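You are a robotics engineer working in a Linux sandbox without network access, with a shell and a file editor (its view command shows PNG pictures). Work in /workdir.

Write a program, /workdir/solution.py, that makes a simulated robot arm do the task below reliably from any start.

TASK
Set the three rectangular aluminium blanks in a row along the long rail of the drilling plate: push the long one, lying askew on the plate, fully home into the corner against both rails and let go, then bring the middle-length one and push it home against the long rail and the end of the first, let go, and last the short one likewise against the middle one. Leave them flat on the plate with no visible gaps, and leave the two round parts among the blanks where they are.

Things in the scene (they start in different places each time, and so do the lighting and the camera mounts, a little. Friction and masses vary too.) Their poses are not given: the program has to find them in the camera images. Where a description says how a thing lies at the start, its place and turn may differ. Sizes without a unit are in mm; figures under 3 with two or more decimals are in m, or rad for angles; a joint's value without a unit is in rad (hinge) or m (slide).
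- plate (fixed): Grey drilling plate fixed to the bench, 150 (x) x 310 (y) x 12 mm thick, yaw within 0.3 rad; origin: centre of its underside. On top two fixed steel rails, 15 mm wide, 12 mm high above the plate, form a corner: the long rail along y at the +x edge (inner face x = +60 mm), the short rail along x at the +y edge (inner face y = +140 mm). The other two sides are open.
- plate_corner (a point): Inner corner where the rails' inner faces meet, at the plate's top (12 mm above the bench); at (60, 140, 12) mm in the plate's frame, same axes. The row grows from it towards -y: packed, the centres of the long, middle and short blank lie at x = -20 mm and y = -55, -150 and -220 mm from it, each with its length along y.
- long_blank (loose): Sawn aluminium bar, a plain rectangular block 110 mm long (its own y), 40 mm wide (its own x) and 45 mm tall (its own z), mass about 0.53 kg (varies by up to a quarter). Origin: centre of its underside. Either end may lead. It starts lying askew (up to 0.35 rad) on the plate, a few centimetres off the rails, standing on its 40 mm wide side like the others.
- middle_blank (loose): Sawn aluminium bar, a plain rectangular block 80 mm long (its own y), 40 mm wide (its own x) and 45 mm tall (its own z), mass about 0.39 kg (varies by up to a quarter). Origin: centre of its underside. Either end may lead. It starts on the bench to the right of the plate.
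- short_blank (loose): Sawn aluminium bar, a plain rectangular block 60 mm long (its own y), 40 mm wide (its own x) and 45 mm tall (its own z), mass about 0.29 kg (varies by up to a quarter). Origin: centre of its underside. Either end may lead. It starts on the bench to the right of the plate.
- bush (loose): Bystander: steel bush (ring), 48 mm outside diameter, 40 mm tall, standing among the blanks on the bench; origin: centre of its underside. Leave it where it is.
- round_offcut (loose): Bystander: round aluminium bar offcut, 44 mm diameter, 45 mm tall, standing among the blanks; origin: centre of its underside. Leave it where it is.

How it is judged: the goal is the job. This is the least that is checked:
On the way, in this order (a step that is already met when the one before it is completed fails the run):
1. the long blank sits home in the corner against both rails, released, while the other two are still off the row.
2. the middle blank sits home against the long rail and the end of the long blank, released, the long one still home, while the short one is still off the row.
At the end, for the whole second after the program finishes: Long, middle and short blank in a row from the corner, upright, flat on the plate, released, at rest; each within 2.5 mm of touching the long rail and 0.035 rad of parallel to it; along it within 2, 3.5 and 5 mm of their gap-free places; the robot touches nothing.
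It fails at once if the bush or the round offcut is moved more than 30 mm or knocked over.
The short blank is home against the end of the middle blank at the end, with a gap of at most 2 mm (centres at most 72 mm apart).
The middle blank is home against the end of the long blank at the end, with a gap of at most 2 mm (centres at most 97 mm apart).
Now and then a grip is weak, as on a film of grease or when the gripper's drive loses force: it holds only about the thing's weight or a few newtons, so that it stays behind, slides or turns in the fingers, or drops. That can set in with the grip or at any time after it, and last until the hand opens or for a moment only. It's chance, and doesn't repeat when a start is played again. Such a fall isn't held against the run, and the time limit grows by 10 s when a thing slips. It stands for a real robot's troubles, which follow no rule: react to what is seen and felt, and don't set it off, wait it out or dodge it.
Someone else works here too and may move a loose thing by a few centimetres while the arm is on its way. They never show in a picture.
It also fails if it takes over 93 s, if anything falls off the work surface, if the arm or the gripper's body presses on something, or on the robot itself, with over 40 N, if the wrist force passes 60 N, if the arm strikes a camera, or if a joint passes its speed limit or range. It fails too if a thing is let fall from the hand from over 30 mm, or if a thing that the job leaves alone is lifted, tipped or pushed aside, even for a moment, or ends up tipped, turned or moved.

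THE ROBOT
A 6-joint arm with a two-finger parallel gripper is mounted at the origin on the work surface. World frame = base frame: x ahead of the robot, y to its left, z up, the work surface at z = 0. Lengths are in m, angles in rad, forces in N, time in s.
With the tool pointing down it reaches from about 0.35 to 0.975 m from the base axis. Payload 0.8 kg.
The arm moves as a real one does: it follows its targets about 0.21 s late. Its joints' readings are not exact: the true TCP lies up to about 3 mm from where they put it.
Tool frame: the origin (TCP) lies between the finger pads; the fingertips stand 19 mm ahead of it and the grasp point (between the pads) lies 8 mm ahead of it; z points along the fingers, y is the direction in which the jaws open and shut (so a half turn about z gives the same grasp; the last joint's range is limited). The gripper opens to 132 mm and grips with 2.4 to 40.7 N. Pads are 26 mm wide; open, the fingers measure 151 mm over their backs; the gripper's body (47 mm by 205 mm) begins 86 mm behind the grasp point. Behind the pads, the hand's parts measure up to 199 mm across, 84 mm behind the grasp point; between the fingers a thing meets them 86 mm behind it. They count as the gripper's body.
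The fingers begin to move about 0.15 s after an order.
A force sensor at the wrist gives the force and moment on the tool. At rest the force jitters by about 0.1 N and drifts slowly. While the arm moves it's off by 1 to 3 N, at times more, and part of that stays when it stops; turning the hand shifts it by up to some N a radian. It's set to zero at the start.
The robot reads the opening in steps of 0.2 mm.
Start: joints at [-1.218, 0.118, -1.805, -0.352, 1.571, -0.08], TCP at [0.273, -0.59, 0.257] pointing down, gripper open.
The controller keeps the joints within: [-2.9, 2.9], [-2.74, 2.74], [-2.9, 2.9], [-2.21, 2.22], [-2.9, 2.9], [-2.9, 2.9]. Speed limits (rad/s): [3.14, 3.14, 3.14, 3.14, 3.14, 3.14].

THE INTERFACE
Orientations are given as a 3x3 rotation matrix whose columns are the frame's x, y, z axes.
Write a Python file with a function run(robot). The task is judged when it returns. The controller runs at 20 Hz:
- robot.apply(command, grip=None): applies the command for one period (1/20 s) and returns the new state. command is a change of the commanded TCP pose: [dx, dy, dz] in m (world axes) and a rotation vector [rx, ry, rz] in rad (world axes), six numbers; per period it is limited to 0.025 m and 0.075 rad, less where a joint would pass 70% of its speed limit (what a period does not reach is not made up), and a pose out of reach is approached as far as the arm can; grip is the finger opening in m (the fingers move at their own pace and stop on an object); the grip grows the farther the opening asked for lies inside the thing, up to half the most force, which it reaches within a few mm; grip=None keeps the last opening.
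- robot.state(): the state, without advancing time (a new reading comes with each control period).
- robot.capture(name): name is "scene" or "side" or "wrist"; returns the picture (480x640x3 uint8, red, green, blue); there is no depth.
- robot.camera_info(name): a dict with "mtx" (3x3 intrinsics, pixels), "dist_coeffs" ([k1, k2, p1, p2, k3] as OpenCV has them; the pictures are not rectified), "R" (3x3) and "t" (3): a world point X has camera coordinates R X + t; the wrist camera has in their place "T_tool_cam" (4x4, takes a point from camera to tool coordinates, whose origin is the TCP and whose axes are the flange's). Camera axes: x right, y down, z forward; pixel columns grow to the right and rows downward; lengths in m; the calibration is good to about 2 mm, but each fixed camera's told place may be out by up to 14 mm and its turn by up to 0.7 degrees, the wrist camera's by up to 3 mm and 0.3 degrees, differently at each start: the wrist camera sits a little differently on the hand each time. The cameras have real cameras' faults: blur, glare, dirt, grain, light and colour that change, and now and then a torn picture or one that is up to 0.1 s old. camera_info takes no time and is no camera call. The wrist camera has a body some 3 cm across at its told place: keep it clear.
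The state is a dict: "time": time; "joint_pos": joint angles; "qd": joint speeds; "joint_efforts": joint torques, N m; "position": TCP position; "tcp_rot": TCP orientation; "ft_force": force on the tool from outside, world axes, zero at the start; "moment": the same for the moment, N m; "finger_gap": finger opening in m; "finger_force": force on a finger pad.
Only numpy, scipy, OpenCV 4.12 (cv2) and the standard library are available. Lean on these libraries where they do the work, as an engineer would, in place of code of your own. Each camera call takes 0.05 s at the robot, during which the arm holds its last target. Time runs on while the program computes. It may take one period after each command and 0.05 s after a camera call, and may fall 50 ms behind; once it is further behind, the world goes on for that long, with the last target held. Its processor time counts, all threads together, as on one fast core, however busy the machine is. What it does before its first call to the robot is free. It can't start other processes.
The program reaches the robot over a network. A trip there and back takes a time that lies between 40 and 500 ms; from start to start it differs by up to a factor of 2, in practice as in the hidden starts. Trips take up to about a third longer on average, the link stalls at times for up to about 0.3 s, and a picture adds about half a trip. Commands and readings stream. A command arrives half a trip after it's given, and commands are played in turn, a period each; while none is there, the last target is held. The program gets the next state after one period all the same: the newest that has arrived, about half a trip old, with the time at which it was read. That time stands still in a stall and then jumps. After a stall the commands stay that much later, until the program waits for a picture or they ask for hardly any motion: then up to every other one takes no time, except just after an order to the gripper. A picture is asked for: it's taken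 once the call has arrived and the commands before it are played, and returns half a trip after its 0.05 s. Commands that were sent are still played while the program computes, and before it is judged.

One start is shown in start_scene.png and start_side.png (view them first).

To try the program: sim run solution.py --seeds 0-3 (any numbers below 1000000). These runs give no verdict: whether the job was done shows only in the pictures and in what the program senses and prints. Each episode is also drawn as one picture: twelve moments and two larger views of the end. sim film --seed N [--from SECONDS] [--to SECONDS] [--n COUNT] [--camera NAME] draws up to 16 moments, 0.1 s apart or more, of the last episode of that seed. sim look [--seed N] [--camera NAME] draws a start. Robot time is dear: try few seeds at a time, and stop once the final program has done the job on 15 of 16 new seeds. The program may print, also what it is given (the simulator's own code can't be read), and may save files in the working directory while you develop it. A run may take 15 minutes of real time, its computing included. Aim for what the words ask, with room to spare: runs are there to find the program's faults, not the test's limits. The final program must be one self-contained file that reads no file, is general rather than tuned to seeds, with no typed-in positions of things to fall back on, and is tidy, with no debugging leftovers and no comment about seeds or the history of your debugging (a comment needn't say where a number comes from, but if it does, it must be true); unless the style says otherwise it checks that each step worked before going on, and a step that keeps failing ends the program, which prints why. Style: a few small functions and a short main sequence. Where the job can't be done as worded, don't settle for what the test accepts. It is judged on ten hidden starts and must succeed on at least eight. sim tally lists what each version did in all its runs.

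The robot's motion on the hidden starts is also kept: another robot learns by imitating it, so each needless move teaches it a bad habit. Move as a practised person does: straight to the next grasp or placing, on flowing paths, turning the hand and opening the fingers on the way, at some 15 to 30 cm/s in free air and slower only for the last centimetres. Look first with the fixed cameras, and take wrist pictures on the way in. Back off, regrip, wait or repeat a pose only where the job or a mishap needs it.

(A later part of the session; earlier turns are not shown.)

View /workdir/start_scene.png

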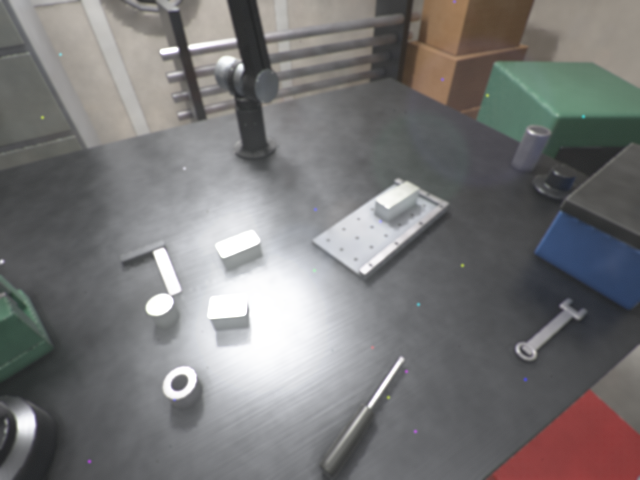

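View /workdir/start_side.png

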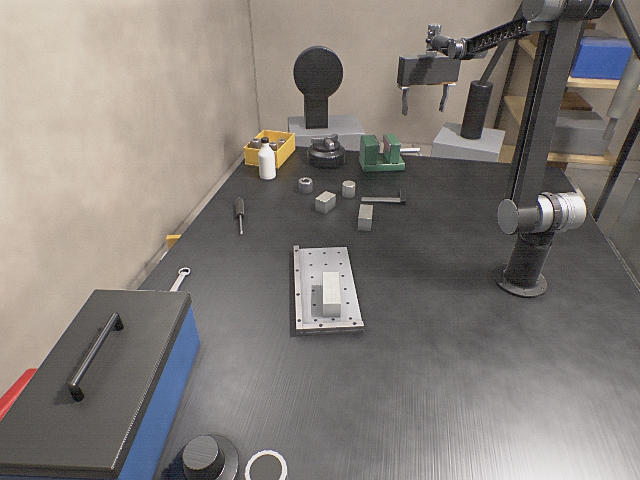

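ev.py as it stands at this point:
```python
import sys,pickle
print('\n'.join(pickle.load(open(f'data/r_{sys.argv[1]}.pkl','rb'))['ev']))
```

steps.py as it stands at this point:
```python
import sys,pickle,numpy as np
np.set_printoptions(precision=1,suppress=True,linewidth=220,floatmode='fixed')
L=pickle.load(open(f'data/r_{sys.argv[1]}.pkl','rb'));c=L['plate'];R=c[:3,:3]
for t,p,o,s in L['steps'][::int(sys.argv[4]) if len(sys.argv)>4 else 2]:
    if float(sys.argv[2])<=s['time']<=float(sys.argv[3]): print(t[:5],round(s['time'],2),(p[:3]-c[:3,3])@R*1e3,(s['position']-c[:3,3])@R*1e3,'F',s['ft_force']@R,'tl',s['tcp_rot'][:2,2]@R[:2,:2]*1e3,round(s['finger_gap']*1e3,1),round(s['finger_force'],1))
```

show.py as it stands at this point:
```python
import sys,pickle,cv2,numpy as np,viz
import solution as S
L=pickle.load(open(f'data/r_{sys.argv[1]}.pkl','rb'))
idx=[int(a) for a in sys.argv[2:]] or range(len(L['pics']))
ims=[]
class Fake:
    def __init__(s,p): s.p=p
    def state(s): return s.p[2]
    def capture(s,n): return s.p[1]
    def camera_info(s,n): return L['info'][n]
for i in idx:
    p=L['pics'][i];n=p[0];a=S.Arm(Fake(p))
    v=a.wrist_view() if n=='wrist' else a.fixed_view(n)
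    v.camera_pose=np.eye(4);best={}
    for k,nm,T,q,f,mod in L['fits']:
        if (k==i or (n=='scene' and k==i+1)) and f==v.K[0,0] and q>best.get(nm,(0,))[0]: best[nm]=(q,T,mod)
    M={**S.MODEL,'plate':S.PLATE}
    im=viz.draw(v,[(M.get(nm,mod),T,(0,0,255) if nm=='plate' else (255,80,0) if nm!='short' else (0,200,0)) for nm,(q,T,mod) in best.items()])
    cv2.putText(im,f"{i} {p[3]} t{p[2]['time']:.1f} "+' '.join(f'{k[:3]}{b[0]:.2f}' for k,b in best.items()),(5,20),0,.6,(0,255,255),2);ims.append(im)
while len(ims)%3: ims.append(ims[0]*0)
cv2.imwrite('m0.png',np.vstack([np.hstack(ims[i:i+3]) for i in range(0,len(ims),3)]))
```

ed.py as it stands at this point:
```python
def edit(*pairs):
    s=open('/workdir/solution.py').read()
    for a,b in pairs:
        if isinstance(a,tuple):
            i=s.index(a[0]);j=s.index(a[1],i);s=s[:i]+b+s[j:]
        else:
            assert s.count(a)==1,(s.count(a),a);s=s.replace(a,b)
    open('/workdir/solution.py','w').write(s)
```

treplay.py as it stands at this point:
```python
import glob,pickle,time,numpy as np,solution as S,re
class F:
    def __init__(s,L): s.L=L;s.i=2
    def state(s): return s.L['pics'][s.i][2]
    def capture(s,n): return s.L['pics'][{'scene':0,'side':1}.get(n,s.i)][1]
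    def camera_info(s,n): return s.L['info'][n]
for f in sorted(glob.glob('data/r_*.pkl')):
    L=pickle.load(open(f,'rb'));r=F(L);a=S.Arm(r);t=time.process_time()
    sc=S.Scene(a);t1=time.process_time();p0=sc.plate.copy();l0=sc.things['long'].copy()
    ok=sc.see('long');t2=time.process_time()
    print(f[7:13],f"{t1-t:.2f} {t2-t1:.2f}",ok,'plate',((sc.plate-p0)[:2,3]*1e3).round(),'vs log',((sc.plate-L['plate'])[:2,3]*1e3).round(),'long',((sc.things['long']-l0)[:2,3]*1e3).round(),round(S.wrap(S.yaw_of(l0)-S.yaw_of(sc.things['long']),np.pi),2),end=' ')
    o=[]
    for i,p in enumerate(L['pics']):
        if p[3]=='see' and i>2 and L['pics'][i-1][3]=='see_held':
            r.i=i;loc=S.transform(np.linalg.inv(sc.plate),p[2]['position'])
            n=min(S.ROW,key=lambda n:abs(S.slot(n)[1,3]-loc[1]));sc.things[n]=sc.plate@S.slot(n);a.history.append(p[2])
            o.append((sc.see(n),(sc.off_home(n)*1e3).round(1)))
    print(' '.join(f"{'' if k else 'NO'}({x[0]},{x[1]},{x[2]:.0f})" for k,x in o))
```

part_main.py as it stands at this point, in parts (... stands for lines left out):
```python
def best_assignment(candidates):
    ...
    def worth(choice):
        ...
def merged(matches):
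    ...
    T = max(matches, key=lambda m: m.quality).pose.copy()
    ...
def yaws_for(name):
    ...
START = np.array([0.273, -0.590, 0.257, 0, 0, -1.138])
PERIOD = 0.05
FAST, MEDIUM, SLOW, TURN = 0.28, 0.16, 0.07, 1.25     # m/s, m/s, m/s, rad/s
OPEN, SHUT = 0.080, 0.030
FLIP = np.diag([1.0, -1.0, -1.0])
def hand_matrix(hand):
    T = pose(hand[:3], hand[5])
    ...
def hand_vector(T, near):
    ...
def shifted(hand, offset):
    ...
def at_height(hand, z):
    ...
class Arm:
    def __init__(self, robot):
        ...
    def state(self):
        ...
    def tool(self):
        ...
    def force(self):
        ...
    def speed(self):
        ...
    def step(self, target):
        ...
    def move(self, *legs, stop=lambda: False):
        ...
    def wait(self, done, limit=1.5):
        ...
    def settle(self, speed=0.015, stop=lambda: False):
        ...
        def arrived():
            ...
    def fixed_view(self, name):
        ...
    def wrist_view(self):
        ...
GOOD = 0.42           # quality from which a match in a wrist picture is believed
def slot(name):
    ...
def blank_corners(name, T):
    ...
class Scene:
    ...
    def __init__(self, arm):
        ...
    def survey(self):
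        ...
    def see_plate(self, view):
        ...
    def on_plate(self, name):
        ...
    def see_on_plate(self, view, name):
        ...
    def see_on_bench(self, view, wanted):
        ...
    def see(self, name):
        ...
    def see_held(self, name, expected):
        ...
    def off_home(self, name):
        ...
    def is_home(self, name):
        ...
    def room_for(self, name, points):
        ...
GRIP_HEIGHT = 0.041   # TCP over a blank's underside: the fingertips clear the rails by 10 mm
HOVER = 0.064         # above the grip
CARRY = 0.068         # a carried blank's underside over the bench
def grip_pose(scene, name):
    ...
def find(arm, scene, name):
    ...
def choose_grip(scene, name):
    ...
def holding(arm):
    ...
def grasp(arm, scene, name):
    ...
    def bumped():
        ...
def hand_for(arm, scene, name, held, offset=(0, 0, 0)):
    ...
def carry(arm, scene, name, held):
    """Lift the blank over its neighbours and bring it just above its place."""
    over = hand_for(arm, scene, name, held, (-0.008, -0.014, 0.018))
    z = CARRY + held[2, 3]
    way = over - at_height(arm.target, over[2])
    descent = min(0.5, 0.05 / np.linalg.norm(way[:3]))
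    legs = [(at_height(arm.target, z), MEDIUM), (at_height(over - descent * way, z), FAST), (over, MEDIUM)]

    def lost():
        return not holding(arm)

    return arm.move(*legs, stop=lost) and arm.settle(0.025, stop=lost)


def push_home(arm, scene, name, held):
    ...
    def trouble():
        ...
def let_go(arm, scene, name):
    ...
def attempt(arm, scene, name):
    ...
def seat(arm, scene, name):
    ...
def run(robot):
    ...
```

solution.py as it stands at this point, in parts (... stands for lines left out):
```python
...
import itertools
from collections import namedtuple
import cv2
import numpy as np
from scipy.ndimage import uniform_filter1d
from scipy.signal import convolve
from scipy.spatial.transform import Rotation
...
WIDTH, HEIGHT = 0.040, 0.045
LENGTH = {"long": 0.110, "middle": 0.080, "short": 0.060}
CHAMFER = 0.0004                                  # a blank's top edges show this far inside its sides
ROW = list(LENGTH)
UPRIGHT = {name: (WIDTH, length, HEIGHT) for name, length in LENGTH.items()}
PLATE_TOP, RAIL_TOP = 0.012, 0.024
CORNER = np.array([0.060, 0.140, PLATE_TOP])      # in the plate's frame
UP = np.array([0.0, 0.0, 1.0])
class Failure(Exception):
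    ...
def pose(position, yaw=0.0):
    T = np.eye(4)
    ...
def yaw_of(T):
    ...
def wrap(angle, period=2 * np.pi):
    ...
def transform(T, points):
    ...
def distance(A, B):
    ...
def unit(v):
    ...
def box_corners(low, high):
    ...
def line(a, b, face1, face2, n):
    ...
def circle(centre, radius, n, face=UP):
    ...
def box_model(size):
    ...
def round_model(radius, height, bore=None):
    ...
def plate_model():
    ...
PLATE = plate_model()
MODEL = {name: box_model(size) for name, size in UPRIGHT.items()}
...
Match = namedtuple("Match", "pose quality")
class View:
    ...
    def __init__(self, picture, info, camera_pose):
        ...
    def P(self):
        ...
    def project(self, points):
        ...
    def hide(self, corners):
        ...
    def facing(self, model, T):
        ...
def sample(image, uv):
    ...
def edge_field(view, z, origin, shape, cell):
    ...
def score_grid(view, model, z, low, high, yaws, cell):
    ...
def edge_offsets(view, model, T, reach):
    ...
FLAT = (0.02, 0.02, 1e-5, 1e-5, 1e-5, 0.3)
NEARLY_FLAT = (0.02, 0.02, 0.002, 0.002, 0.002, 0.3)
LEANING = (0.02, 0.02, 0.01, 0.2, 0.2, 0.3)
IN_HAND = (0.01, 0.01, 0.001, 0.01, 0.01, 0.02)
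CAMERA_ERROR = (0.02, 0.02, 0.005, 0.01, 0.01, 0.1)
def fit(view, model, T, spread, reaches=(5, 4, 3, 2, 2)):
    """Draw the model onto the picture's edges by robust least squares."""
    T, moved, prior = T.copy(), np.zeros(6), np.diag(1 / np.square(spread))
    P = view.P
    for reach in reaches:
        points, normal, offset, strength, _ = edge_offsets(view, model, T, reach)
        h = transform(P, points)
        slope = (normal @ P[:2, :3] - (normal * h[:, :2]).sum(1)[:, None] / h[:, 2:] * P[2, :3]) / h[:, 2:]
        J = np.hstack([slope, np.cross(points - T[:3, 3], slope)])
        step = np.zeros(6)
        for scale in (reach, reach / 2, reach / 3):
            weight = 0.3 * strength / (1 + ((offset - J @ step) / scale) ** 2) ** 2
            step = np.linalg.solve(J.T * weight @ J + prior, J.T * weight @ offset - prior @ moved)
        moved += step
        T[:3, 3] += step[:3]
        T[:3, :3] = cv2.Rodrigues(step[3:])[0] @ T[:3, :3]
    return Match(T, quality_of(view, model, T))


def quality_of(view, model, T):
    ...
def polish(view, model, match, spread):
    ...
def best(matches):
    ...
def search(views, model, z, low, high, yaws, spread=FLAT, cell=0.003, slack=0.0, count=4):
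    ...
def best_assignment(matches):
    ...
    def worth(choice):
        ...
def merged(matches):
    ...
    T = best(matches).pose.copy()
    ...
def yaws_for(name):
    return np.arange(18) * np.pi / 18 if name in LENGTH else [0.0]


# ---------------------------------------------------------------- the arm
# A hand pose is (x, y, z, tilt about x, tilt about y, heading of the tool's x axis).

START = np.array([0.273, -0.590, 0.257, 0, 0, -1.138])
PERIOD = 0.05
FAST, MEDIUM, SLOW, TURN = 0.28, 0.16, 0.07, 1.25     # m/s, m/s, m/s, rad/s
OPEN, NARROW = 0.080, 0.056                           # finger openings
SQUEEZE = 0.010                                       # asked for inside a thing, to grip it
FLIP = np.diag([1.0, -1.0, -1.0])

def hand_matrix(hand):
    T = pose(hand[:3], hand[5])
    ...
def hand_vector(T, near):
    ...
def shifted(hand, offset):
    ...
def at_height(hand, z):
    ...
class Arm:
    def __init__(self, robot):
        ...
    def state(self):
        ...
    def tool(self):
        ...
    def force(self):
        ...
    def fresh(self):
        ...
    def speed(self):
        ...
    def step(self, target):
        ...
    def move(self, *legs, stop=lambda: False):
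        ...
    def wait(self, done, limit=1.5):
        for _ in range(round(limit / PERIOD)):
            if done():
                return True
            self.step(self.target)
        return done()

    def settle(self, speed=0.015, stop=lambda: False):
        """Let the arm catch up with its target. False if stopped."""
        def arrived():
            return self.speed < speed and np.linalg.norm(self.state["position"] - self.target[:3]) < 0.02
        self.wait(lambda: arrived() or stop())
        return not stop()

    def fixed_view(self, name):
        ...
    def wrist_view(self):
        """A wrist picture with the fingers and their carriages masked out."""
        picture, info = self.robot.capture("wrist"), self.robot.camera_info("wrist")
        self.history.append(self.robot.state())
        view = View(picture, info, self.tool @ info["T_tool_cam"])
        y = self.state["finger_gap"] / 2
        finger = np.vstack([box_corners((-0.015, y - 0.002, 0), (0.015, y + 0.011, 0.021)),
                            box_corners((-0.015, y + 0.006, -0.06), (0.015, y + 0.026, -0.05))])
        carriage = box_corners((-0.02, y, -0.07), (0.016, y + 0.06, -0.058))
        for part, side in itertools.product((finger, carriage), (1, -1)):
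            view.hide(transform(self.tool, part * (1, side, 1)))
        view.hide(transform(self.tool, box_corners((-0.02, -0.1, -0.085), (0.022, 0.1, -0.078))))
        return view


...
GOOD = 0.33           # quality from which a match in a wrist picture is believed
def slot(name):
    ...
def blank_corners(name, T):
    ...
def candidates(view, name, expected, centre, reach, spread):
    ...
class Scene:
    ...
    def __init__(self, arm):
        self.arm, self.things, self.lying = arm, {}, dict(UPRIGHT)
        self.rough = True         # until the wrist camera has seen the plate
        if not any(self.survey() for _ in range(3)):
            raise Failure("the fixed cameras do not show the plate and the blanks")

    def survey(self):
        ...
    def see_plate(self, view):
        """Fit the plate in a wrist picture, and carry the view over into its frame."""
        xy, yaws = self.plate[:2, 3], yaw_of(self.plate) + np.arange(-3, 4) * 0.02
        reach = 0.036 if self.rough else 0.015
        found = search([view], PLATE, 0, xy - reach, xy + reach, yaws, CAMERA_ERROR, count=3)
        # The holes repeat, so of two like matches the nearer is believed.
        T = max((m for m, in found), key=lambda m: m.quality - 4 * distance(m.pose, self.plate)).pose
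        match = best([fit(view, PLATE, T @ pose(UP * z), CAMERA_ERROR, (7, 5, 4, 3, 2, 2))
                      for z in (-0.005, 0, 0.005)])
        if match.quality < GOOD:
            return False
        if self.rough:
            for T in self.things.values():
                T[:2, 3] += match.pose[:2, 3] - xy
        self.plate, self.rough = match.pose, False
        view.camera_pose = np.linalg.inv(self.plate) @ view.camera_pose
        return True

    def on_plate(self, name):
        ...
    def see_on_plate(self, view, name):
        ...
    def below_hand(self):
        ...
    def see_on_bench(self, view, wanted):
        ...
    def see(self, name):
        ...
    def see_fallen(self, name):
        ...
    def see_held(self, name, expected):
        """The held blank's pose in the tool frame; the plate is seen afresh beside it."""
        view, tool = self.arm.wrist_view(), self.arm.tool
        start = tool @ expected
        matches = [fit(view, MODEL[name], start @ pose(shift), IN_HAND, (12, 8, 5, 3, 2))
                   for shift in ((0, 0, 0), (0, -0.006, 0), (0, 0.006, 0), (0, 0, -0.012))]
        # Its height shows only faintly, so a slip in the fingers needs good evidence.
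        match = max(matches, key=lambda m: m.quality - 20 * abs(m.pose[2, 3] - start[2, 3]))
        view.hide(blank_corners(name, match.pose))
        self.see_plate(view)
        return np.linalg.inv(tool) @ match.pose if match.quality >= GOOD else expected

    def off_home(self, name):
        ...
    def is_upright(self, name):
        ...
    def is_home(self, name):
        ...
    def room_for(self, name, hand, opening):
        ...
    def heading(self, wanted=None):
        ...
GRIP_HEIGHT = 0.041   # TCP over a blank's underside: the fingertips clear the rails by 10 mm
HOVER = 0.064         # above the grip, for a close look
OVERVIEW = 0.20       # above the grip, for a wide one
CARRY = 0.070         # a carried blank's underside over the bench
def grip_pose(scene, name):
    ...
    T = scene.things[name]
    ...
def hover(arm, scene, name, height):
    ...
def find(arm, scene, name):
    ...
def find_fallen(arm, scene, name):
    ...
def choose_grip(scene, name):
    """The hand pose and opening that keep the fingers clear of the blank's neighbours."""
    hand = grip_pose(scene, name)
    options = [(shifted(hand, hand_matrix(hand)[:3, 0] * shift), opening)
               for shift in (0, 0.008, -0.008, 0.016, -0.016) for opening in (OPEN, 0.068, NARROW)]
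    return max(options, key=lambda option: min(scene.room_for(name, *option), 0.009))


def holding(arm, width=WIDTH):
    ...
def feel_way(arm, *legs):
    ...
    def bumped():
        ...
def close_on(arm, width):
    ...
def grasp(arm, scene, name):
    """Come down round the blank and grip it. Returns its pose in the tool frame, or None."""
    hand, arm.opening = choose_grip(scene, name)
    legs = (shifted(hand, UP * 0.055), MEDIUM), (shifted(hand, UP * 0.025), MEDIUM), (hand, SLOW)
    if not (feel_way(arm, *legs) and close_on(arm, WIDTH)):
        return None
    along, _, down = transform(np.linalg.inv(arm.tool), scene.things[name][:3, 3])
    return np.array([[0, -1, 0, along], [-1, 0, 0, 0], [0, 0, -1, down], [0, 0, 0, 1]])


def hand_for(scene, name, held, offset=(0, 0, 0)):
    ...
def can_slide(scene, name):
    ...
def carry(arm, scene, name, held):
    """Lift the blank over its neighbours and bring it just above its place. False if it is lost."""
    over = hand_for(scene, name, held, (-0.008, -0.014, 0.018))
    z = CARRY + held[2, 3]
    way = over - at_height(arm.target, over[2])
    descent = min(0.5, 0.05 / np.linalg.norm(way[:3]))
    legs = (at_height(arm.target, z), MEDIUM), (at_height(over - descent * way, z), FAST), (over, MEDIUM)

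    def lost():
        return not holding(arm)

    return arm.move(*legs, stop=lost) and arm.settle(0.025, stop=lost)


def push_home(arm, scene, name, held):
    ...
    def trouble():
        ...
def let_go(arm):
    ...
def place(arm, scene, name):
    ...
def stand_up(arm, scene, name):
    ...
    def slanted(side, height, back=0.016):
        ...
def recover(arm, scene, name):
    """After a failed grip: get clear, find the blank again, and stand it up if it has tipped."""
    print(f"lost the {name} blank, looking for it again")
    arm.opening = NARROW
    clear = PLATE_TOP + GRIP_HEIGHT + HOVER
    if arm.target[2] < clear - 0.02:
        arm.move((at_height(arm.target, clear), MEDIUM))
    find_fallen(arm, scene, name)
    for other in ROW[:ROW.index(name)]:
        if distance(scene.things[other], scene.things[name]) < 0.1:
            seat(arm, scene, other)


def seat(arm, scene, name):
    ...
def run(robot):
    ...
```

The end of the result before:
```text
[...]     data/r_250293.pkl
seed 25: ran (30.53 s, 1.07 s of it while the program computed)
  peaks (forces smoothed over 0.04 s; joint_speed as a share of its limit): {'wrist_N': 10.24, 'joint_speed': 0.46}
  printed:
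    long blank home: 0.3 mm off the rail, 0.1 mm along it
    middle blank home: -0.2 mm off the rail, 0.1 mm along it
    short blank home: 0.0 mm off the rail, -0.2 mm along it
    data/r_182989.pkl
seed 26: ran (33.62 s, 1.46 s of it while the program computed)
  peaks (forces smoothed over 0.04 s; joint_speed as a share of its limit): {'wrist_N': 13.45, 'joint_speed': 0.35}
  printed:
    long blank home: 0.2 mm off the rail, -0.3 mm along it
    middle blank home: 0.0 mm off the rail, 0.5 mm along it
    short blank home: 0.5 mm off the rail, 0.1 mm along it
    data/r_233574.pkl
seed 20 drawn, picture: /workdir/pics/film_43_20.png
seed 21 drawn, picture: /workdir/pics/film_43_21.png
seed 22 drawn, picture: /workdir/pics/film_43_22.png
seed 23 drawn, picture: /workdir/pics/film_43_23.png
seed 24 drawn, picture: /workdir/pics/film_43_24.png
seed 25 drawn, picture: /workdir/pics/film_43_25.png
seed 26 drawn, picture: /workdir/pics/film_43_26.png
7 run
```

```bash
cd /workdir; python3 ev.py 294348 | sed -n 9,20p; python3 - <<'E'
import pickle,numpy as np,cv2,glob,solution as S
im=np.full((700,1800,3),255,np.uint8)
for r,f in enumerate(('294117','294348')):
    L=pickle.load(open(f'data/r_{f}.pkl','rb'));t=np.array([s['time'] for *_,s in L['steps']]);p=np.array([s['position'] for *_,s in L['steps']]);g=np.array([s['finger_gap'] for *_,s in L['steps']])
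    v=np.linalg.norm(p[2:]-p[:-2],axis=1)/np.maximum(t[2:]-t[:-2],.02);y0=330+350*r
    for s in range(36): cv2.line(im,(s*50,y0),(s*50,y0-320),(225,)*3);cv2.putText(im,str(s),(s*50,y0+14),0,.4,0)
    for tt,y,c in((t[1:-1],v,(0,0,255)),(t,p[:,2],(255,0,0)),(t,g,(0,160,0))): cv2.polylines(im,[np.c_[tt*50,y0-y*1000].astype(np.int32)],False,c,2)
cv2.imwrite('m0.png',im)
class F:
    def __init__(s,L): s.L=L;s.i=2
    def state(s): return s.L['pics'][s.i][2]
    def capture(s,n): return s.L['pics'][{'scene':0,'side':1}.get(n,s.i)][1]
    def camera_info(s,n): return s.L['info'][n]
out=[]
for f in sorted(glob.glob('data/r_*.pkl')):
    L=pickle.load(open(f,'rb'));r=F(L);a=S.Arm(r);sc=S.Scene(a);sc.see('long');sc.things['long']=sc.plate@S.slot('long')
    for n in('middle','short'):
        for i,p in enumerate(L['pics']):
            if p[3]=='see' and np.linalg.norm(p[2]['position'][:2]-sc.things[n][:2,3])<.04:
                r.i=i;a.history.append(p[2]);old={k:v.copy() for k,v in sc.things.items()};sc.see(n)
                out.append((round(sc.room_for(n,S.grip_pose(sc,n),.08)*1e3),f[7:13],n,[round(S.distance(old[k],sc.things[k])*1e3) for k in('bush','offcut')]));break
        sc.things[n]=sc.plate@S.slot(n)
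print(sorted(out)[:10]);print(sorted(x for o in out for x in o[3])[-8:])
E
```

View /workdir/m0.png

```text
 12.5- 12.8 see ['middle'] -> True xyz [ 564.  -188.     2.6] R2 [ 0. -0.  1.] off [ 31.4 267.  661. ]
 10.2- 12.8 find ['middle'] -> None 
 12.8- 14.5 grasp ['middle'] -> xyz [-0.1  0.  41.6] R2 [ 0.  0. -1.] 
 14.5- 15.2 carry ['middle'] -> False 
 16.1- 16.4 see_fallen ['middle'] -> True (0.04, 0.08, 0.045)xyz [ 557.6 -183.8    2. ] R2 [ 0. -0.  1.] off [ 38.3 263.7 659.4]
 15.2- 16.4 find_fallen ['middle'] -> None 
 15.2- 16.4 recover ['middle'] -> None 
 16.4- 18.3 grasp ['middle'] -> xyz [-0.8  0.  41.6] R2 [ 0.  0. -1.] 
 18.3- 20.6 carry ['middle'] -> True 
 20.6- 20.8 see_held ['middle'] -> xyz [ 0.4 -0.4 41.7] R2 [ 0.002 -0.    -1.   ] 
 20.8- 22.3 push_home ['middle'] -> None 
 22.3- 23.6 let_go [] -> None 
[(-3, '184719', 'middle', [0, 0]), (9, '253502', 'middle', [0, 0]), (16, '286152', 'middle', [0, 0]), (19, '226416', 'short', [0, 0]), (22, '182989', 'short', [5, 0]), (22, '280878', 'short', [0, 0]), (23, '233574', 'middle', [0, 0]), (26, '274041', 'short', [0, 0]), (29, '264430', 'middle', [0, 6]), (35, '206613', 'middle', [0, 0])]
[7, 7, 7, 7, 8, 8, 12, 13]
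```

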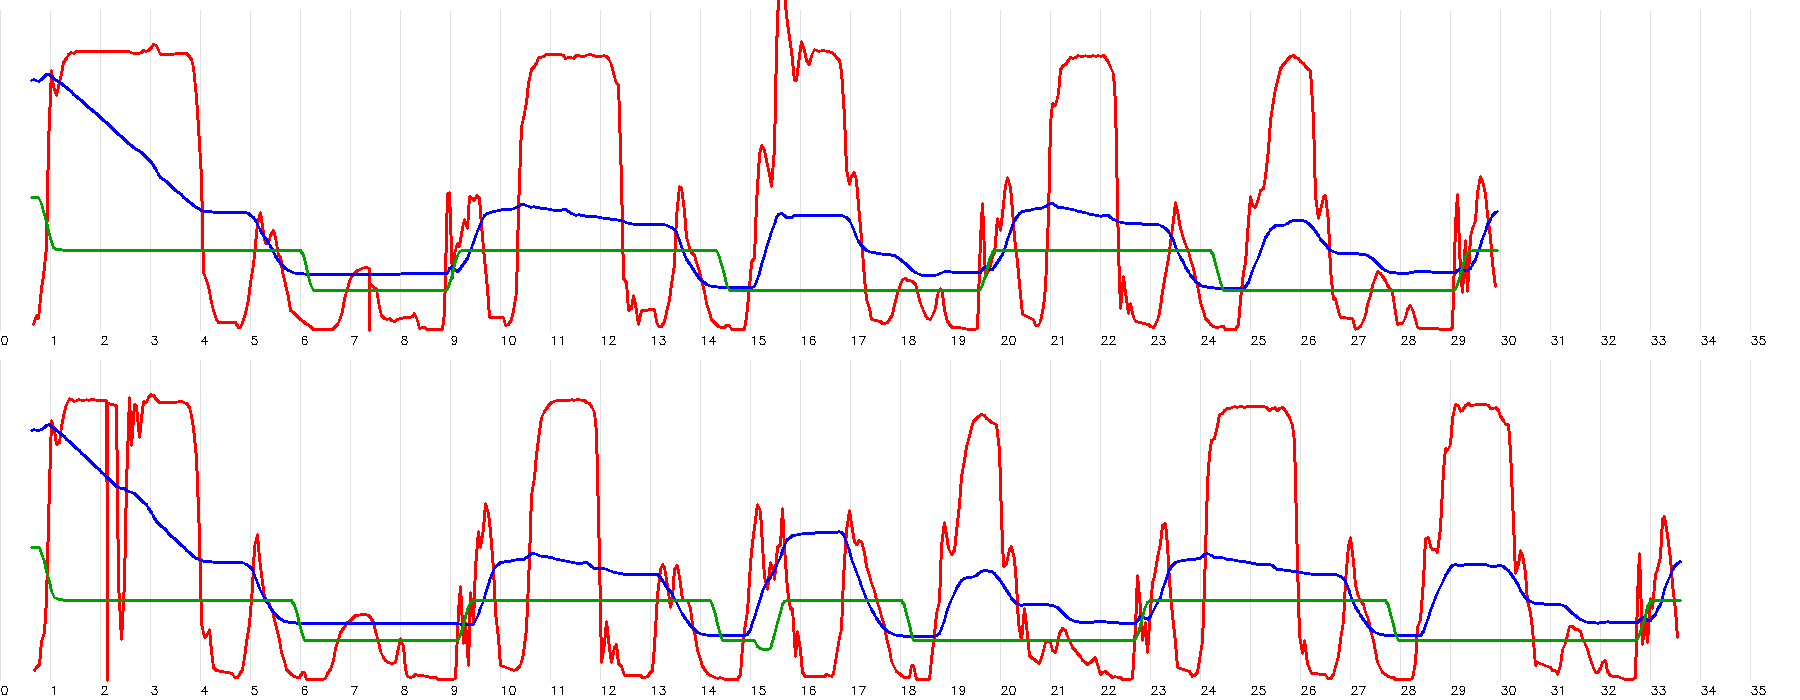

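```bash
cd /workdir; python3 ev.py 184719 | sed -n 9,14p; python3 steps.py 184719 13 16.2; python3 show.py 184719 0 5 8;  sim film --seed 23 --from 13.4 --to 16 --n 8 --camera wrist
```

View /workdir/m0.png

```text
 12.7- 13.2 see ['middle'] -> True xyz [ 538.  -215.3    3.7] R2 [-0. -0.  1.] off [  3.4 299.1 110.8]
 10.4- 13.2 find ['middle'] -> None 
 13.2- 14.8 grasp ['middle'] -> xyz [-7.3  0.  42. ] R2 [ 0.  0. -1.] 
 14.8- 17.1 carry ['middle'] -> True 
 17.1- 17.2 see_held ['middle'] -> xyz [-9.8 -0.2 42.1] R2 [ 0.001 -0.001 -1.   ] 
 17.2- 18.7 push_home ['middle'] -> None 
grasp 13.22 [  20.5 -323.3  100.5] [  19.7 -324.0  100.9] F [-0.3 -1.1  0.3] tl [-0.3 -0.0] 80.0 0.0
grasp 13.32 [  23.5 -322.0   99.5] [  19.7 -324.0  100.9] F [ 0.2 -1.1  0.0] tl [-0.3 -0.2] 80.0 0.0
grasp 13.42 [  30.8 -318.9   95.8] [  19.9 -324.0  100.2] F [ 0.2 -1.5  0.2] tl [-0.9 -0.5] 74.3 0.0
grasp 13.51 [  36.3 -316.6   86.6] [  20.2 -323.7   97.1] F [-0.6 -1.9 -0.2] tl [-7.2 -4.8] 60.0 0.0
grasp 13.62 [  37.3 -316.1   73.6] [  27.1 -320.6   94.4] F [ 0.8 -1.8 -0.9] tl [-2.5 -2.1] 56.4 0.0
grasp 13.71 [  37.3 -316.2   62.9] [  32.7 -318.0   88.9] F [ 0.3 -1.7 -1.1] tl [1.3 0.9] 56.1 0.0
grasp 13.82 [  37.2 -316.2   55.8] [  35.0 -315.0   77.3] F [ 0.6 -0.7 -0.1] tl [-0.7  6.0] 55.9 0.0
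grasp 13.91 [  37.2 -316.2   49.6] [  37.5 -314.3   69.7] F [ 0.2 -2.2 -0.4] tl [1.9 5.2] 55.9 0.0
grasp 14.01 [  37.2 -316.2   43.9] [  39.3 -314.8   62.8] F [ 0.5 -1.3  0.7] tl [4.4 2.5] 55.9 0.0
grasp 14.11 [  37.2 -316.2   40.8] [  40.8 -315.9   57.0] F [ 0.1 -1.2 -0.3] tl [ 6.6 -0.9] 55.9 0.0
grasp 14.21 [  37.2 -316.2   40.2] [  40.4 -315.8   51.0] F [ 0.0 -2.0  0.2] tl [ 6.0 -1.1] 55.9 0.0
grasp 14.32 [  37.2 -316.2   40.2] [  38.4 -315.4   45.1] F [ 0.1 -1.1 -0.3] tl [ 1.8 -0.0] 55.9 0.0
grasp 14.41 [  37.2 -316.2   40.2] [  38.2 -315.3   43.2] F [ 0.1 -1.3 -0.0] tl [ 2.2 -0.2] 55.9 0.0
grasp 14.51 [  37.2 -316.2   40.2] [  37.7 -315.3   42.0] F [ 0.2 -1.3  0.1] tl [ 1.4 -0.2] 55.9 0.0
grasp 14.62 [  37.2 -316.2   40.2] [  37.5 -315.2   41.4] F [ 0.1 -0.9  0.1] tl [1.1 0.2] 51.6 0.0
grasp 14.71 [  37.2 -316.2   40.2] [  37.4 -315.5   41.2] F [ 0.2 -1.3 -0.5] tl [1.2 0.9] 40.0 20.3
carry 14.82 [  37.2 -316.2   40.5] [  37.4 -315.5   41.2] F [ 0.2 -1.4  0.8] tl [1.4 0.2] 40.0 20.3
carry 14.91 [  37.2 -316.2   44.5] [  37.4 -315.5   41.2] F [ 0.2 -1.0  0.8] tl [1.4 0.5] 40.0 20.3
carry 15.02 [  37.2 -316.2   55.4] [  37.4 -315.5   41.2] F [ 0.3 -1.1  0.8] tl [1.2 0.2] 40.0 20.3
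carry 15.11 [  37.3 -316.1   70.1] [  36.2 -315.4   41.3] F [ 1.3 -1.6 -1.0] tl [-3.9  2.3] 40.0 20.3
carry 15.21 [  37.4 -316.1   85.1] [  29.4 -316.2   42.9] F [-1.0 -1.1 -5.3] tl [-25.1  -3.2] 40.0 20.3
carry 15.31 [  37.4 -313.4   98.6] [  29.8 -316.9   55.1] F [ 0.2 -1.1 -4.2] tl [-19.2  -1.0] 40.0 20.3
carry 15.41 [  37.1 -299.5  106.0] [  29.7 -317.0   68.9] F [-0.9 -1.2 -2.6] tl [-17.2   1.4] 40.0 20.3
carry 15.51 [  36.6 -274.5  107.5] [  28.2 -317.6   80.7] F [-0.8 -1.1 -3.2] tl [-20.1  -3.6] 40.0 20.3
carry 15.61 [  36.0 -246.7  107.4] [  30.2 -310.9   92.6] F [-1.3 -4.2 -3.8] tl [-15.5 -13.7] 40.0 20.3
carry 15.71 [  35.4 -219.0  107.4] [  33.9 -286.9  100.7] F [-1.1 -1.2 -2.6] tl [-4.3  4.2] 40.0 20.3
carry 15.81 [  34.8 -191.2  107.3] [  34.2 -263.7  103.3] F [-1.5 -0.2 -4.2] tl [-6.3  0.6] 40.0 20.3
carry 15.91 [  34.3 -163.5  107.3] [  36.4 -238.9  106.7] F [ 0.4 -1.5 -1.9] tl [-0.4 -1.4] 40.0 20.3
carry 16.01 [  33.7 -135.7  107.2] [  35.8 -210.5  106.8] F [ 0.2 -0.9 -4.3] tl [-1.4  2.1] 40.0 20.3
carry 16.11 [  33.1 -108.3  107.0] [  34.0 -183.6  106.4] F [ 1.0 -2.9 -4.2] tl [-3.3 -1.3] 40.0 20.3
picture: /workdir/pics/part_1_23.png
```

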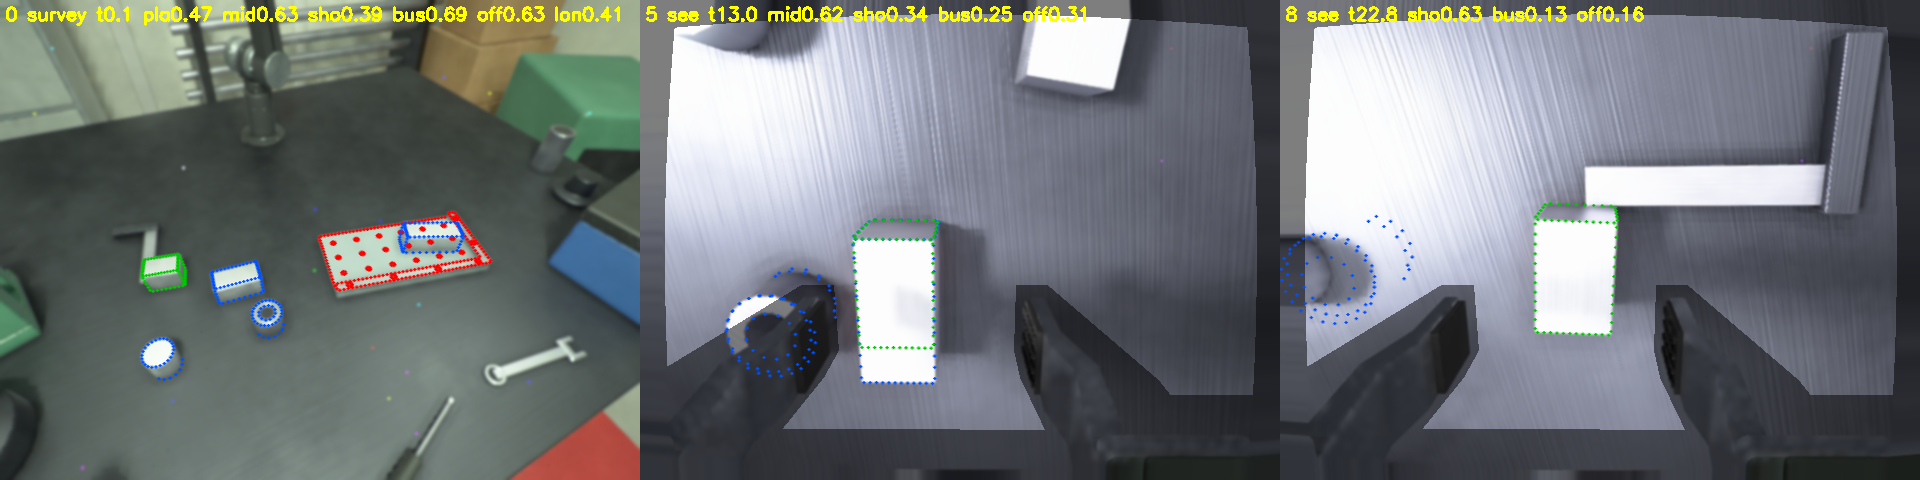

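```bash
cd /workdir; python3 - <<'E'
from ed import edit
edit(
("        self.rough = True         # until the wrist camera has seen the plate\n","        self.rough = True         # until the wrist camera has seen the plate\n        self.jaw_centre = 0.0     # tool y at which the wrist camera sees a gripped blank's middle\n"),
("        return np.linalg.inv(tool) @ match.pose if match.quality >= GOOD else expected\n","""        if match.quality < GOOD:
            return expected
        held = np.linalg.inv(tool) @ match.pose
        self.jaw_centre = np.clip(held[1, 3], -0.004, 0.004)
        return held
"""),
("    hand, arm.opening = choose_grip(scene, name)\n","    hand, arm.opening = choose_grip(scene, name)\n    hand = shifted(hand, -scene.jaw_centre * hand_matrix(hand)[:3, 1])\n"),
("[-1, 0, 0, 0], [0, 0, -1, down]","[-1, 0, 0, scene.jaw_centre], [0, 0, -1, down]"),
("*option), 0.009))","*option), 0.012))"),
("def settle(self, speed=0.015,","def settle(self, speed=0.022,"),
('''get clear, find the blank again, and stand it up if it has tipped."""''','''get clear, find the blank again, and check any it may have knocked."""'''),
("    arm.opening = NARROW\n",'    arm.opening = max(NARROW, arm.state["finger_gap"] + 0.012)\n'),
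("        slope = (normal @ P[:2, :3] - (normal * h[:, :2]).sum(1)[:, None] / h[:, 2:] * P[2, :3]) / h[:, 2:]\n",
 "        uv, depth = h[:, :2] / h[:, 2:], h[:, 2:]\n        slope = (normal @ P[:2, :3] - np.outer((normal * uv).sum(1), P[2, :3])) / depth\n"),
("""            return self.speed < speed and np.linalg.norm(self.state["position"] - self.target[:3]) < 0.02
""","""            behind = np.linalg.norm(self.state["position"] - self.target[:3])
            return self.speed < speed and behind < 0.02
"""),
("""        for part, side in itertools.product((finger, carriage), (1, -1)):""","""        body = box_corners((-0.02, 0, -0.085), (0.022, 0.1, -0.078))
        for part, side in itertools.product((finger, carriage, body), (1, -1)):"""),
("        view.hide(transform(self.tool, box_corners((-0.02, -0.1, -0.085), (0.022, 0.1, -0.078))))\n",""),
("with the fingers and their carriages masked out","with the gripper masked out"),
("    legs = (at_height(arm.target, z), MEDIUM), (at_height(over - descent * way, z), FAST), (over, MEDIUM)\n",
 "    legs = [(at_height(arm.target, z), MEDIUM), (at_height(over - descent * way, z), FAST),\n            (over, MEDIUM)]\n"),
("START = np.array([0.273, -0.590, 0.257, 0, 0, -1.138])","START = np.array([0.273, -0.590, 0.257, 0, 0, -1.138])    # the controller's first target"),
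)
E
sed -n 345,580p solution.py; python3 -m pyflakes solution.py 2>/dev/null; sim run solution.py --seeds 100-107
```

```text
class Arm:
    def __init__(self, robot):
        self.robot, self.target, self.opening = robot, START, None
        self.history = [robot.state()]

    @property
    def state(self):
        return self.history[-1]

    @property
    def tool(self):
        T = pose(self.state["position"])
        T[:3, :3] = self.state["tcp_rot"]
        return T

    @property
    def force(self):
        return np.mean([s["ft_force"] for s in self.history[-2:]], 0)

    @property
    def fresh(self):
        """False while the link stalls."""
        return self.state["time"] > self.history[-2]["time"]

    @property
    def speed(self):
        """Of the TCP over the last readings; unknown counts as fast."""
        old = self.history[-3:][0]
        span = self.state["time"] - old["time"]
        return np.linalg.norm(self.state["position"] - old["position"]) / span if span else np.inf

    def step(self, target):
        turn = hand_matrix(target)[:3, :3] @ hand_matrix(self.target)[:3, :3].T
        command = np.r_[(target - self.target)[:3], cv2.Rodrigues(turn)[0].ravel()]
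        self.history.append(self.robot.apply(command, self.opening))
        self.target = target

    def move(self, *legs, stop=lambda: False):
        """Flow through the legs (hand pose, speed), rounding the corners. False if stopped."""
        steps, last = [], self.target
        for hand, speed in legs:
            change = hand - last
            time = max(np.linalg.norm(change[:3]) / speed, np.linalg.norm(change[3:] * (2, 2, 1)) / TURN)
            n = int(time / PERIOD) + 1
            steps, last = steps + [change / n] * n, hand
        window = np.hanning(9)[1:-1]
        for change in convolve(steps, (window / window.sum())[:, None]):
            self.step(self.target + change)
            if stop():
                return False
        return True

    def wait(self, done, limit=1.5):
        for _ in range(round(limit / PERIOD)):
            if done():
                return True
            self.step(self.target)
        return done()

    def settle(self, speed=0.022, stop=lambda: False):
        """Let the arm catch up with its target. False if stopped."""
        def arrived():
            behind = np.linalg.norm(self.state["position"] - self.target[:3])
            return self.speed < speed and behind < 0.02
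        self.wait(lambda: arrived() or stop())
        return not stop()

    def fixed_view(self, name):
        info, T = self.robot.camera_info(name), np.eye(4)
        T[:3, :3], T[:3, 3] = info["R"], info["t"]
        return View(self.robot.capture(name), info, np.linalg.inv(T))

    def wrist_view(self):
        """A wrist picture with the gripper masked out."""
        picture, info = self.robot.capture("wrist"), self.robot.camera_info("wrist")
        self.history.append(self.robot.state())
        view = View(picture, info, self.tool @ info["T_tool_cam"])
        y = self.state["finger_gap"] / 2
        finger = np.vstack([box_corners((-0.015, y - 0.002, 0), (0.015, y + 0.011, 0.021)),
                            box_corners((-0.015, y + 0.006, -0.06), (0.015, y + 0.026, -0.05))])
        carriage = box_corners((-0.02, y, -0.07), (0.016, y + 0.06, -0.058))
        body = box_corners((-0.02, 0, -0.085), (0.022, 0.1, -0.078))
        for part, side in itertools.product((finger, carriage, body), (1, -1)):
            view.hide(transform(self.tool, part * (1, side, 1)))
        return view


# ---------------------------------------------------------------- the scene

GOOD = 0.33           # quality from which a match in a wrist picture is believed


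def earlier(name):
    return ROW[:ROW.index(name)]


def slot(name):
    """A blank's place in the row, in the plate's frame."""
    before = sum(LENGTH[other] for other in earlier(name))
    return pose(CORNER - (WIDTH / 2, before + LENGTH[name] / 2, 0))


def blank_corners(name, T):
    half = np.array([WIDTH, LENGTH[name], 0]) / 2
    return transform(T, box_corners(-half, half + UP * HEIGHT))


def candidates(view, name, expected, centre, reach, spread, taken=()):
    """Believable matches of a thing, marked down for lying far from where it was."""
    found = [m for m, in search([view], MODEL[name], centre[2], centre[:2] - reach,
                                centre[:2] + reach, yaws_for(name), spread, count=6)]
    found = [m for m in found if all(distance(m.pose, T) > APART for T in taken)]
    found.append(fit(view, MODEL[name], expected, spread, (9, 6, 4, 3, 2)))
    found.append(polish(view, MODEL[name], best(found), spread))
    found = [Match(T, quality - distance(T, expected)) for T, quality in found]
    return sorted((m for m in found if m.quality >= GOOD), key=lambda m: -m.quality)[:3]


class Scene:
    """Where the plate and the loose things were last seen."""

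    def __init__(self, arm):
        self.arm, self.things, self.lying = arm, {}, dict(UPRIGHT)
        self.rough = True         # until the wrist camera has seen the plate
        self.jaw_centre = 0.0     # tool y at which the wrist camera sees a gripped blank's middle
        if not any(self.survey() for _ in range(3)):
            raise Failure("the fixed cameras do not show the plate and the blanks")

    def survey(self):
        """Find everything roughly with the two fixed cameras, aligned on the plate."""
        views = [self.arm.fixed_view(name) for name in ("scene", "side")]
        plates = search(views, PLATE, 0, (0.35, -0.15), (0.8, 0.35), np.arange(-8, 9) * 0.04,
                        cell=0.004, slack=0.024, count=2)[0]
        self.plate, quality = merged(plates)
        for view, match in zip(views, plates):
            view.camera_pose[:3, 3] += self.plate[:3, 3] - match.pose[:3, 3]
        low, high = (0.33, -0.52), (0.80, self.plate[1, 3] - 0.15)
        found = best_assignment({
            name: [merged(ms) for ms in search(views, MODEL[name], 0, low, high, yaws_for(name),
                                               cell=0.004, slack=0.012)]
            for name in MODEL if name != "long"})
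        self.things = {name: match.pose for name, match in found.items() if match}
        middle, yaws = self.plate[:2, 3], yaw_of(self.plate) + np.arange(-5, 6) * 0.09
        self.things["long"] = merged(search(views, MODEL["long"], PLATE_TOP, middle - (0.06, 0.09),
                                            middle + (0.06, 0.10), yaws, slack=0.003)[0]).pose
        return quality > 0.2 and all(found[name] and found[name].quality > 0.2 for name in ROW[1:])

    def see_plate(self, view):
        """Fit the plate in a wrist picture, and carry the view over into its frame."""
        xy, yaws = self.plate[:2, 3], yaw_of(self.plate) + np.arange(-3, 4) * 0.02
        reach = 0.036 if self.rough else 0.015
        found = search([view], PLATE, 0, xy - reach, xy + reach, yaws, CAMERA_ERROR, count=3)
        # The holes repeat, so of two like matches the nearer is believed.
        T = max((m for m, in found), key=lambda m: m.quality - 4 * distance(m.pose, self.plate)).pose
        match = best([fit(view, PLATE, T @ pose(UP * z), CAMERA_ERROR, (7, 5, 4, 3, 2, 2))
                      for z in (-0.005, 0, 0.005)])
        if match.quality < GOOD:
            return False
        if self.rough:
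            for T in self.things.values():
                T[:2, 3] += match.pose[:2, 3] - xy
        self.plate, self.rough = match.pose, False
        view.camera_pose = np.linalg.inv(self.plate) @ view.camera_pose
        return True

    def on_plate(self, name):
        local = np.linalg.inv(self.plate) @ self.things[name]
        return abs(local[0, 3]) < 0.075 and abs(local[1, 3]) < 0.155

    def see_on_plate(self, view, name):
        if not self.see_plate(view):
            return False
        before = np.linalg.inv(self.plate) @ self.things[name]
        expected = pose([*before[:2, 3], PLATE_TOP], yaw_of(before))
        found = candidates(view, name, expected, expected[:3, 3], self.below_hand()[1] / 2, FLAT,
                           taken=[slot(other) for other in earlier(name)])
        if found:
            self.things[name] = self.plate @ found[0].pose
        return bool(found)

    def below_hand(self):
        """The middle and half width of the patch of bench that the wrist camera sees."""
        position = self.arm.state["position"]
        return position * (1, 1, 0), 0.05 + 0.7 * position[2]

    def see_on_bench(self, view, wanted):
        """Update whatever stands on the bench below the hand."""
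        found = best_assignment({name: candidates(view, name, T, *self.below_hand(), NEARLY_FLAT)
                                 for name, T in self.things.items() if not self.on_plate(name)})
        self.things.update({name: match.pose for name, match in found.items() if match})
        return found[wanted] is not None

    def see(self, name):
        """Look at an upright blank from where the hand is. True if it was found."""
        look = self.see_on_plate if self.on_plate(name) else self.see_on_bench
        return any(look(self.arm.wrist_view(), name) for _ in range(2))

    def see_fallen(self, name):
        """Look for a blank that may lean on an edge, lie on its side or stand on its end."""
        view, (centre, reach), found = self.arm.wrist_view(), self.below_hand(), []
        others = [T for other, T in self.things.items() if other != name]
        for other in earlier(name):
            view.hide(blank_corners(other, self.things[other]))
        sizes = UPRIGHT[name], (HEIGHT, LENGTH[name], WIDTH), (WIDTH, HEIGHT, LENGTH[name])
        for size, z in itertools.product(sizes, (0, PLATE_TOP)):
            model = box_model(size)
            for flat, in search([view], model, z, centre[:2] - reach, centre[:2] + reach,
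                                yaws_for(name), NEARLY_FLAT, count=3):
                leaning = fit(view, model, flat.pose, LEANING, (12, 9, 6, 4, 3, 2))
                match = best([flat, Match(leaning.pose, leaning.quality - 0.1)])
                if min(distance(match.pose, T) for T in others) > APART:
                    found.append((match.quality, size, match.pose))
        quality, size, T = max(found, key=lambda option: option[0], default=(0, None, None))
        if quality < GOOD:
            return False
        self.lying[name], self.things[name] = size, T
        if self.on_plate(name) and self.is_upright(name):
            self.see_on_plate(view, name)
        return True

    def see_held(self, name, expected):
        """The held blank's pose in the tool frame; the plate is seen afresh beside it."""
        view, tool = self.arm.wrist_view(), self.arm.tool
        start = tool @ expected
        matches = [fit(view, MODEL[name], start @ pose(shift), IN_HAND, (12, 8, 5, 3, 2))
                   for shift in ((0, 0, 0), (0, -0.006, 0), (0, 0.006, 0), (0, 0, -0.012))]
        # Its height shows only faintly, so a slip in the fingers needs good evidence.
        match = max(matches, key=lambda m: m.quality - 20 * abs(m.pose[2, 3] - start[2, 3]))
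        view.hide(blank_corners(name, match.pose))
        self.see_plate(view)
        if match.quality < GOOD:
            return expected
        held = np.linalg.inv(tool) @ match.pose
        self.jaw_centre = np.clip(held[1, 3], -0.004, 0.004)
        return held

seed 100: ran (32.03 s, 1.14 s of it while the program computed)
  peaks (forces smoothed over 0.04 s; joint_speed as a share of its limit): {'wrist_N': 13.24, 'joint_speed': 0.28}
  printed:
    long blank home: 0.1 mm off the rail, -0.0 mm along it
    middle blank home: -0.0 mm off the rail, -0.7 mm along it
    short blank home: 0.1 mm off the rail, 0.2 mm along it
seed 101: ran (31.66 s, 1.02 s of it while the program computed)
  peaks (forces smoothed over 0.04 s; joint_speed as a share of its limit): {'wrist_N': 10.66, 'joint_speed': 0.37}
  printed:
    long blank home: 0.1 mm off the rail, -0.1 mm along it
    middle blank home: -0.3 mm off the rail, 0.0 mm along it
    short blank home: -0.1 mm off the rail, -0.1 mm along it
seed 102: ran (31.69 s, 1.09 s of it while the program computed)
  peaks (forces smoothed over 0.04 s; joint_speed as a share of its limit): {'wrist_N': 9.45, 'joint_speed': 0.47}; upsets: ['middle_blank was moved 26 mm at 11.1 s']
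  printed:
    long blank home: -0.2 mm off the rail, 0.1 mm along it
    middle blank home: -0.4 mm off the rail, 0.1 mm along it
    short blank home: -0.2 mm off the rail, 0.5 mm along it
seed 103: ran (33.09 s, 1.04 s of it while the program computed)
  peaks (forces smoothed over 0.04 s; joint_speed as a share of its limit): {'wrist_N': 12.15, 'joint_speed': 0.32}; upsets: ['middle_blank was moved 18 mm at 1.5 s']
  printed:
    long blank home: 0.4 mm off the rail, -0.1 mm along it
    middle blank home: 0.2 mm off the rail, -0.5 mm along it
    short blank home: 0.3 mm off the rail, -0.3 mm along it
seed 104: ran (43.91 s, 1.38 s of it while the program computed)
  peaks (forces smoothed over 0.04 s; joint_speed as a share of its limit): {'wrist_N': 21.44, 'joint_speed': 0.36}
  printed:
    long blank home: -0.3 mm off the rail, 0.2 mm along it
    middle blank home: 0.2 mm off the rail, 0.4 mm along it
    short blank home: 0.0 mm off the rail, 0.4 mm along it
seed 105: ran (32.94 s, 1.27 s of it while the program computed)
  peaks (forces smoothed over 0.04 s; joint_speed as a share of its limit): {'wrist_N': 7.57, 'joint_speed': 0.37}; upsets: ['middle_blank was moved 29 mm at 2.1 s']
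  printed:
    long blank home: 0.1 mm off the rail, -0.3 mm along it
    middle blank home: -0.1 mm off the rail, -0.5 mm along it
    short blank home: -0.2 mm off the rail, -0.8 mm along it
seed 106: ran (32.44 s, 1.17 s of it while the program computed)
  peaks (forces smoothed over 0.04 s; joint_speed as a share of its limit): {'wrist_N': 15.91, 'joint_speed': 0.36}
  printed:
    long blank home: -0.1 mm off the rail, -0.4 mm along it
    middle blank home: -0.0 mm off the rail, 0.0 mm along it
    short blank home: -0.1 mm off the rail, -0.2 mm along it
seed 107: ran (32.13 s, 1.18 s of it while the program computed)
  peaks (forces smoothed over 0.04 s; joint_speed as a share of its limit): {'wrist_N': 9.28, 'joint_speed': 0.4}
  printed:
    long blank home: 0.6 mm off the rail, -0.1 mm along it
    middle blank home: 0.3 mm off the rail, -0.4 mm along it
    short blank home: 0.3 mm off the rail, -0.1 mm along it
seed 100 drawn, picture: /workdir/pics/film_51_100.png
seed 101 drawn, picture: /workdir/pics/film_51_101.png
seed 102 drawn, picture: /workdir/pics/film_51_102.png
seed 103 drawn, picture: /workdir/pics/film_51_103.png
seed 104 drawn, picture: /workdir/pics/film_51_104.png
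seed 105 drawn, picture: /workdir/pics/film_51_105.png
seed 106 drawn, picture: /workdir/pics/film_51_106.png
seed 107 drawn, picture: /workdir/pics/film_51_107.png
8 run
```

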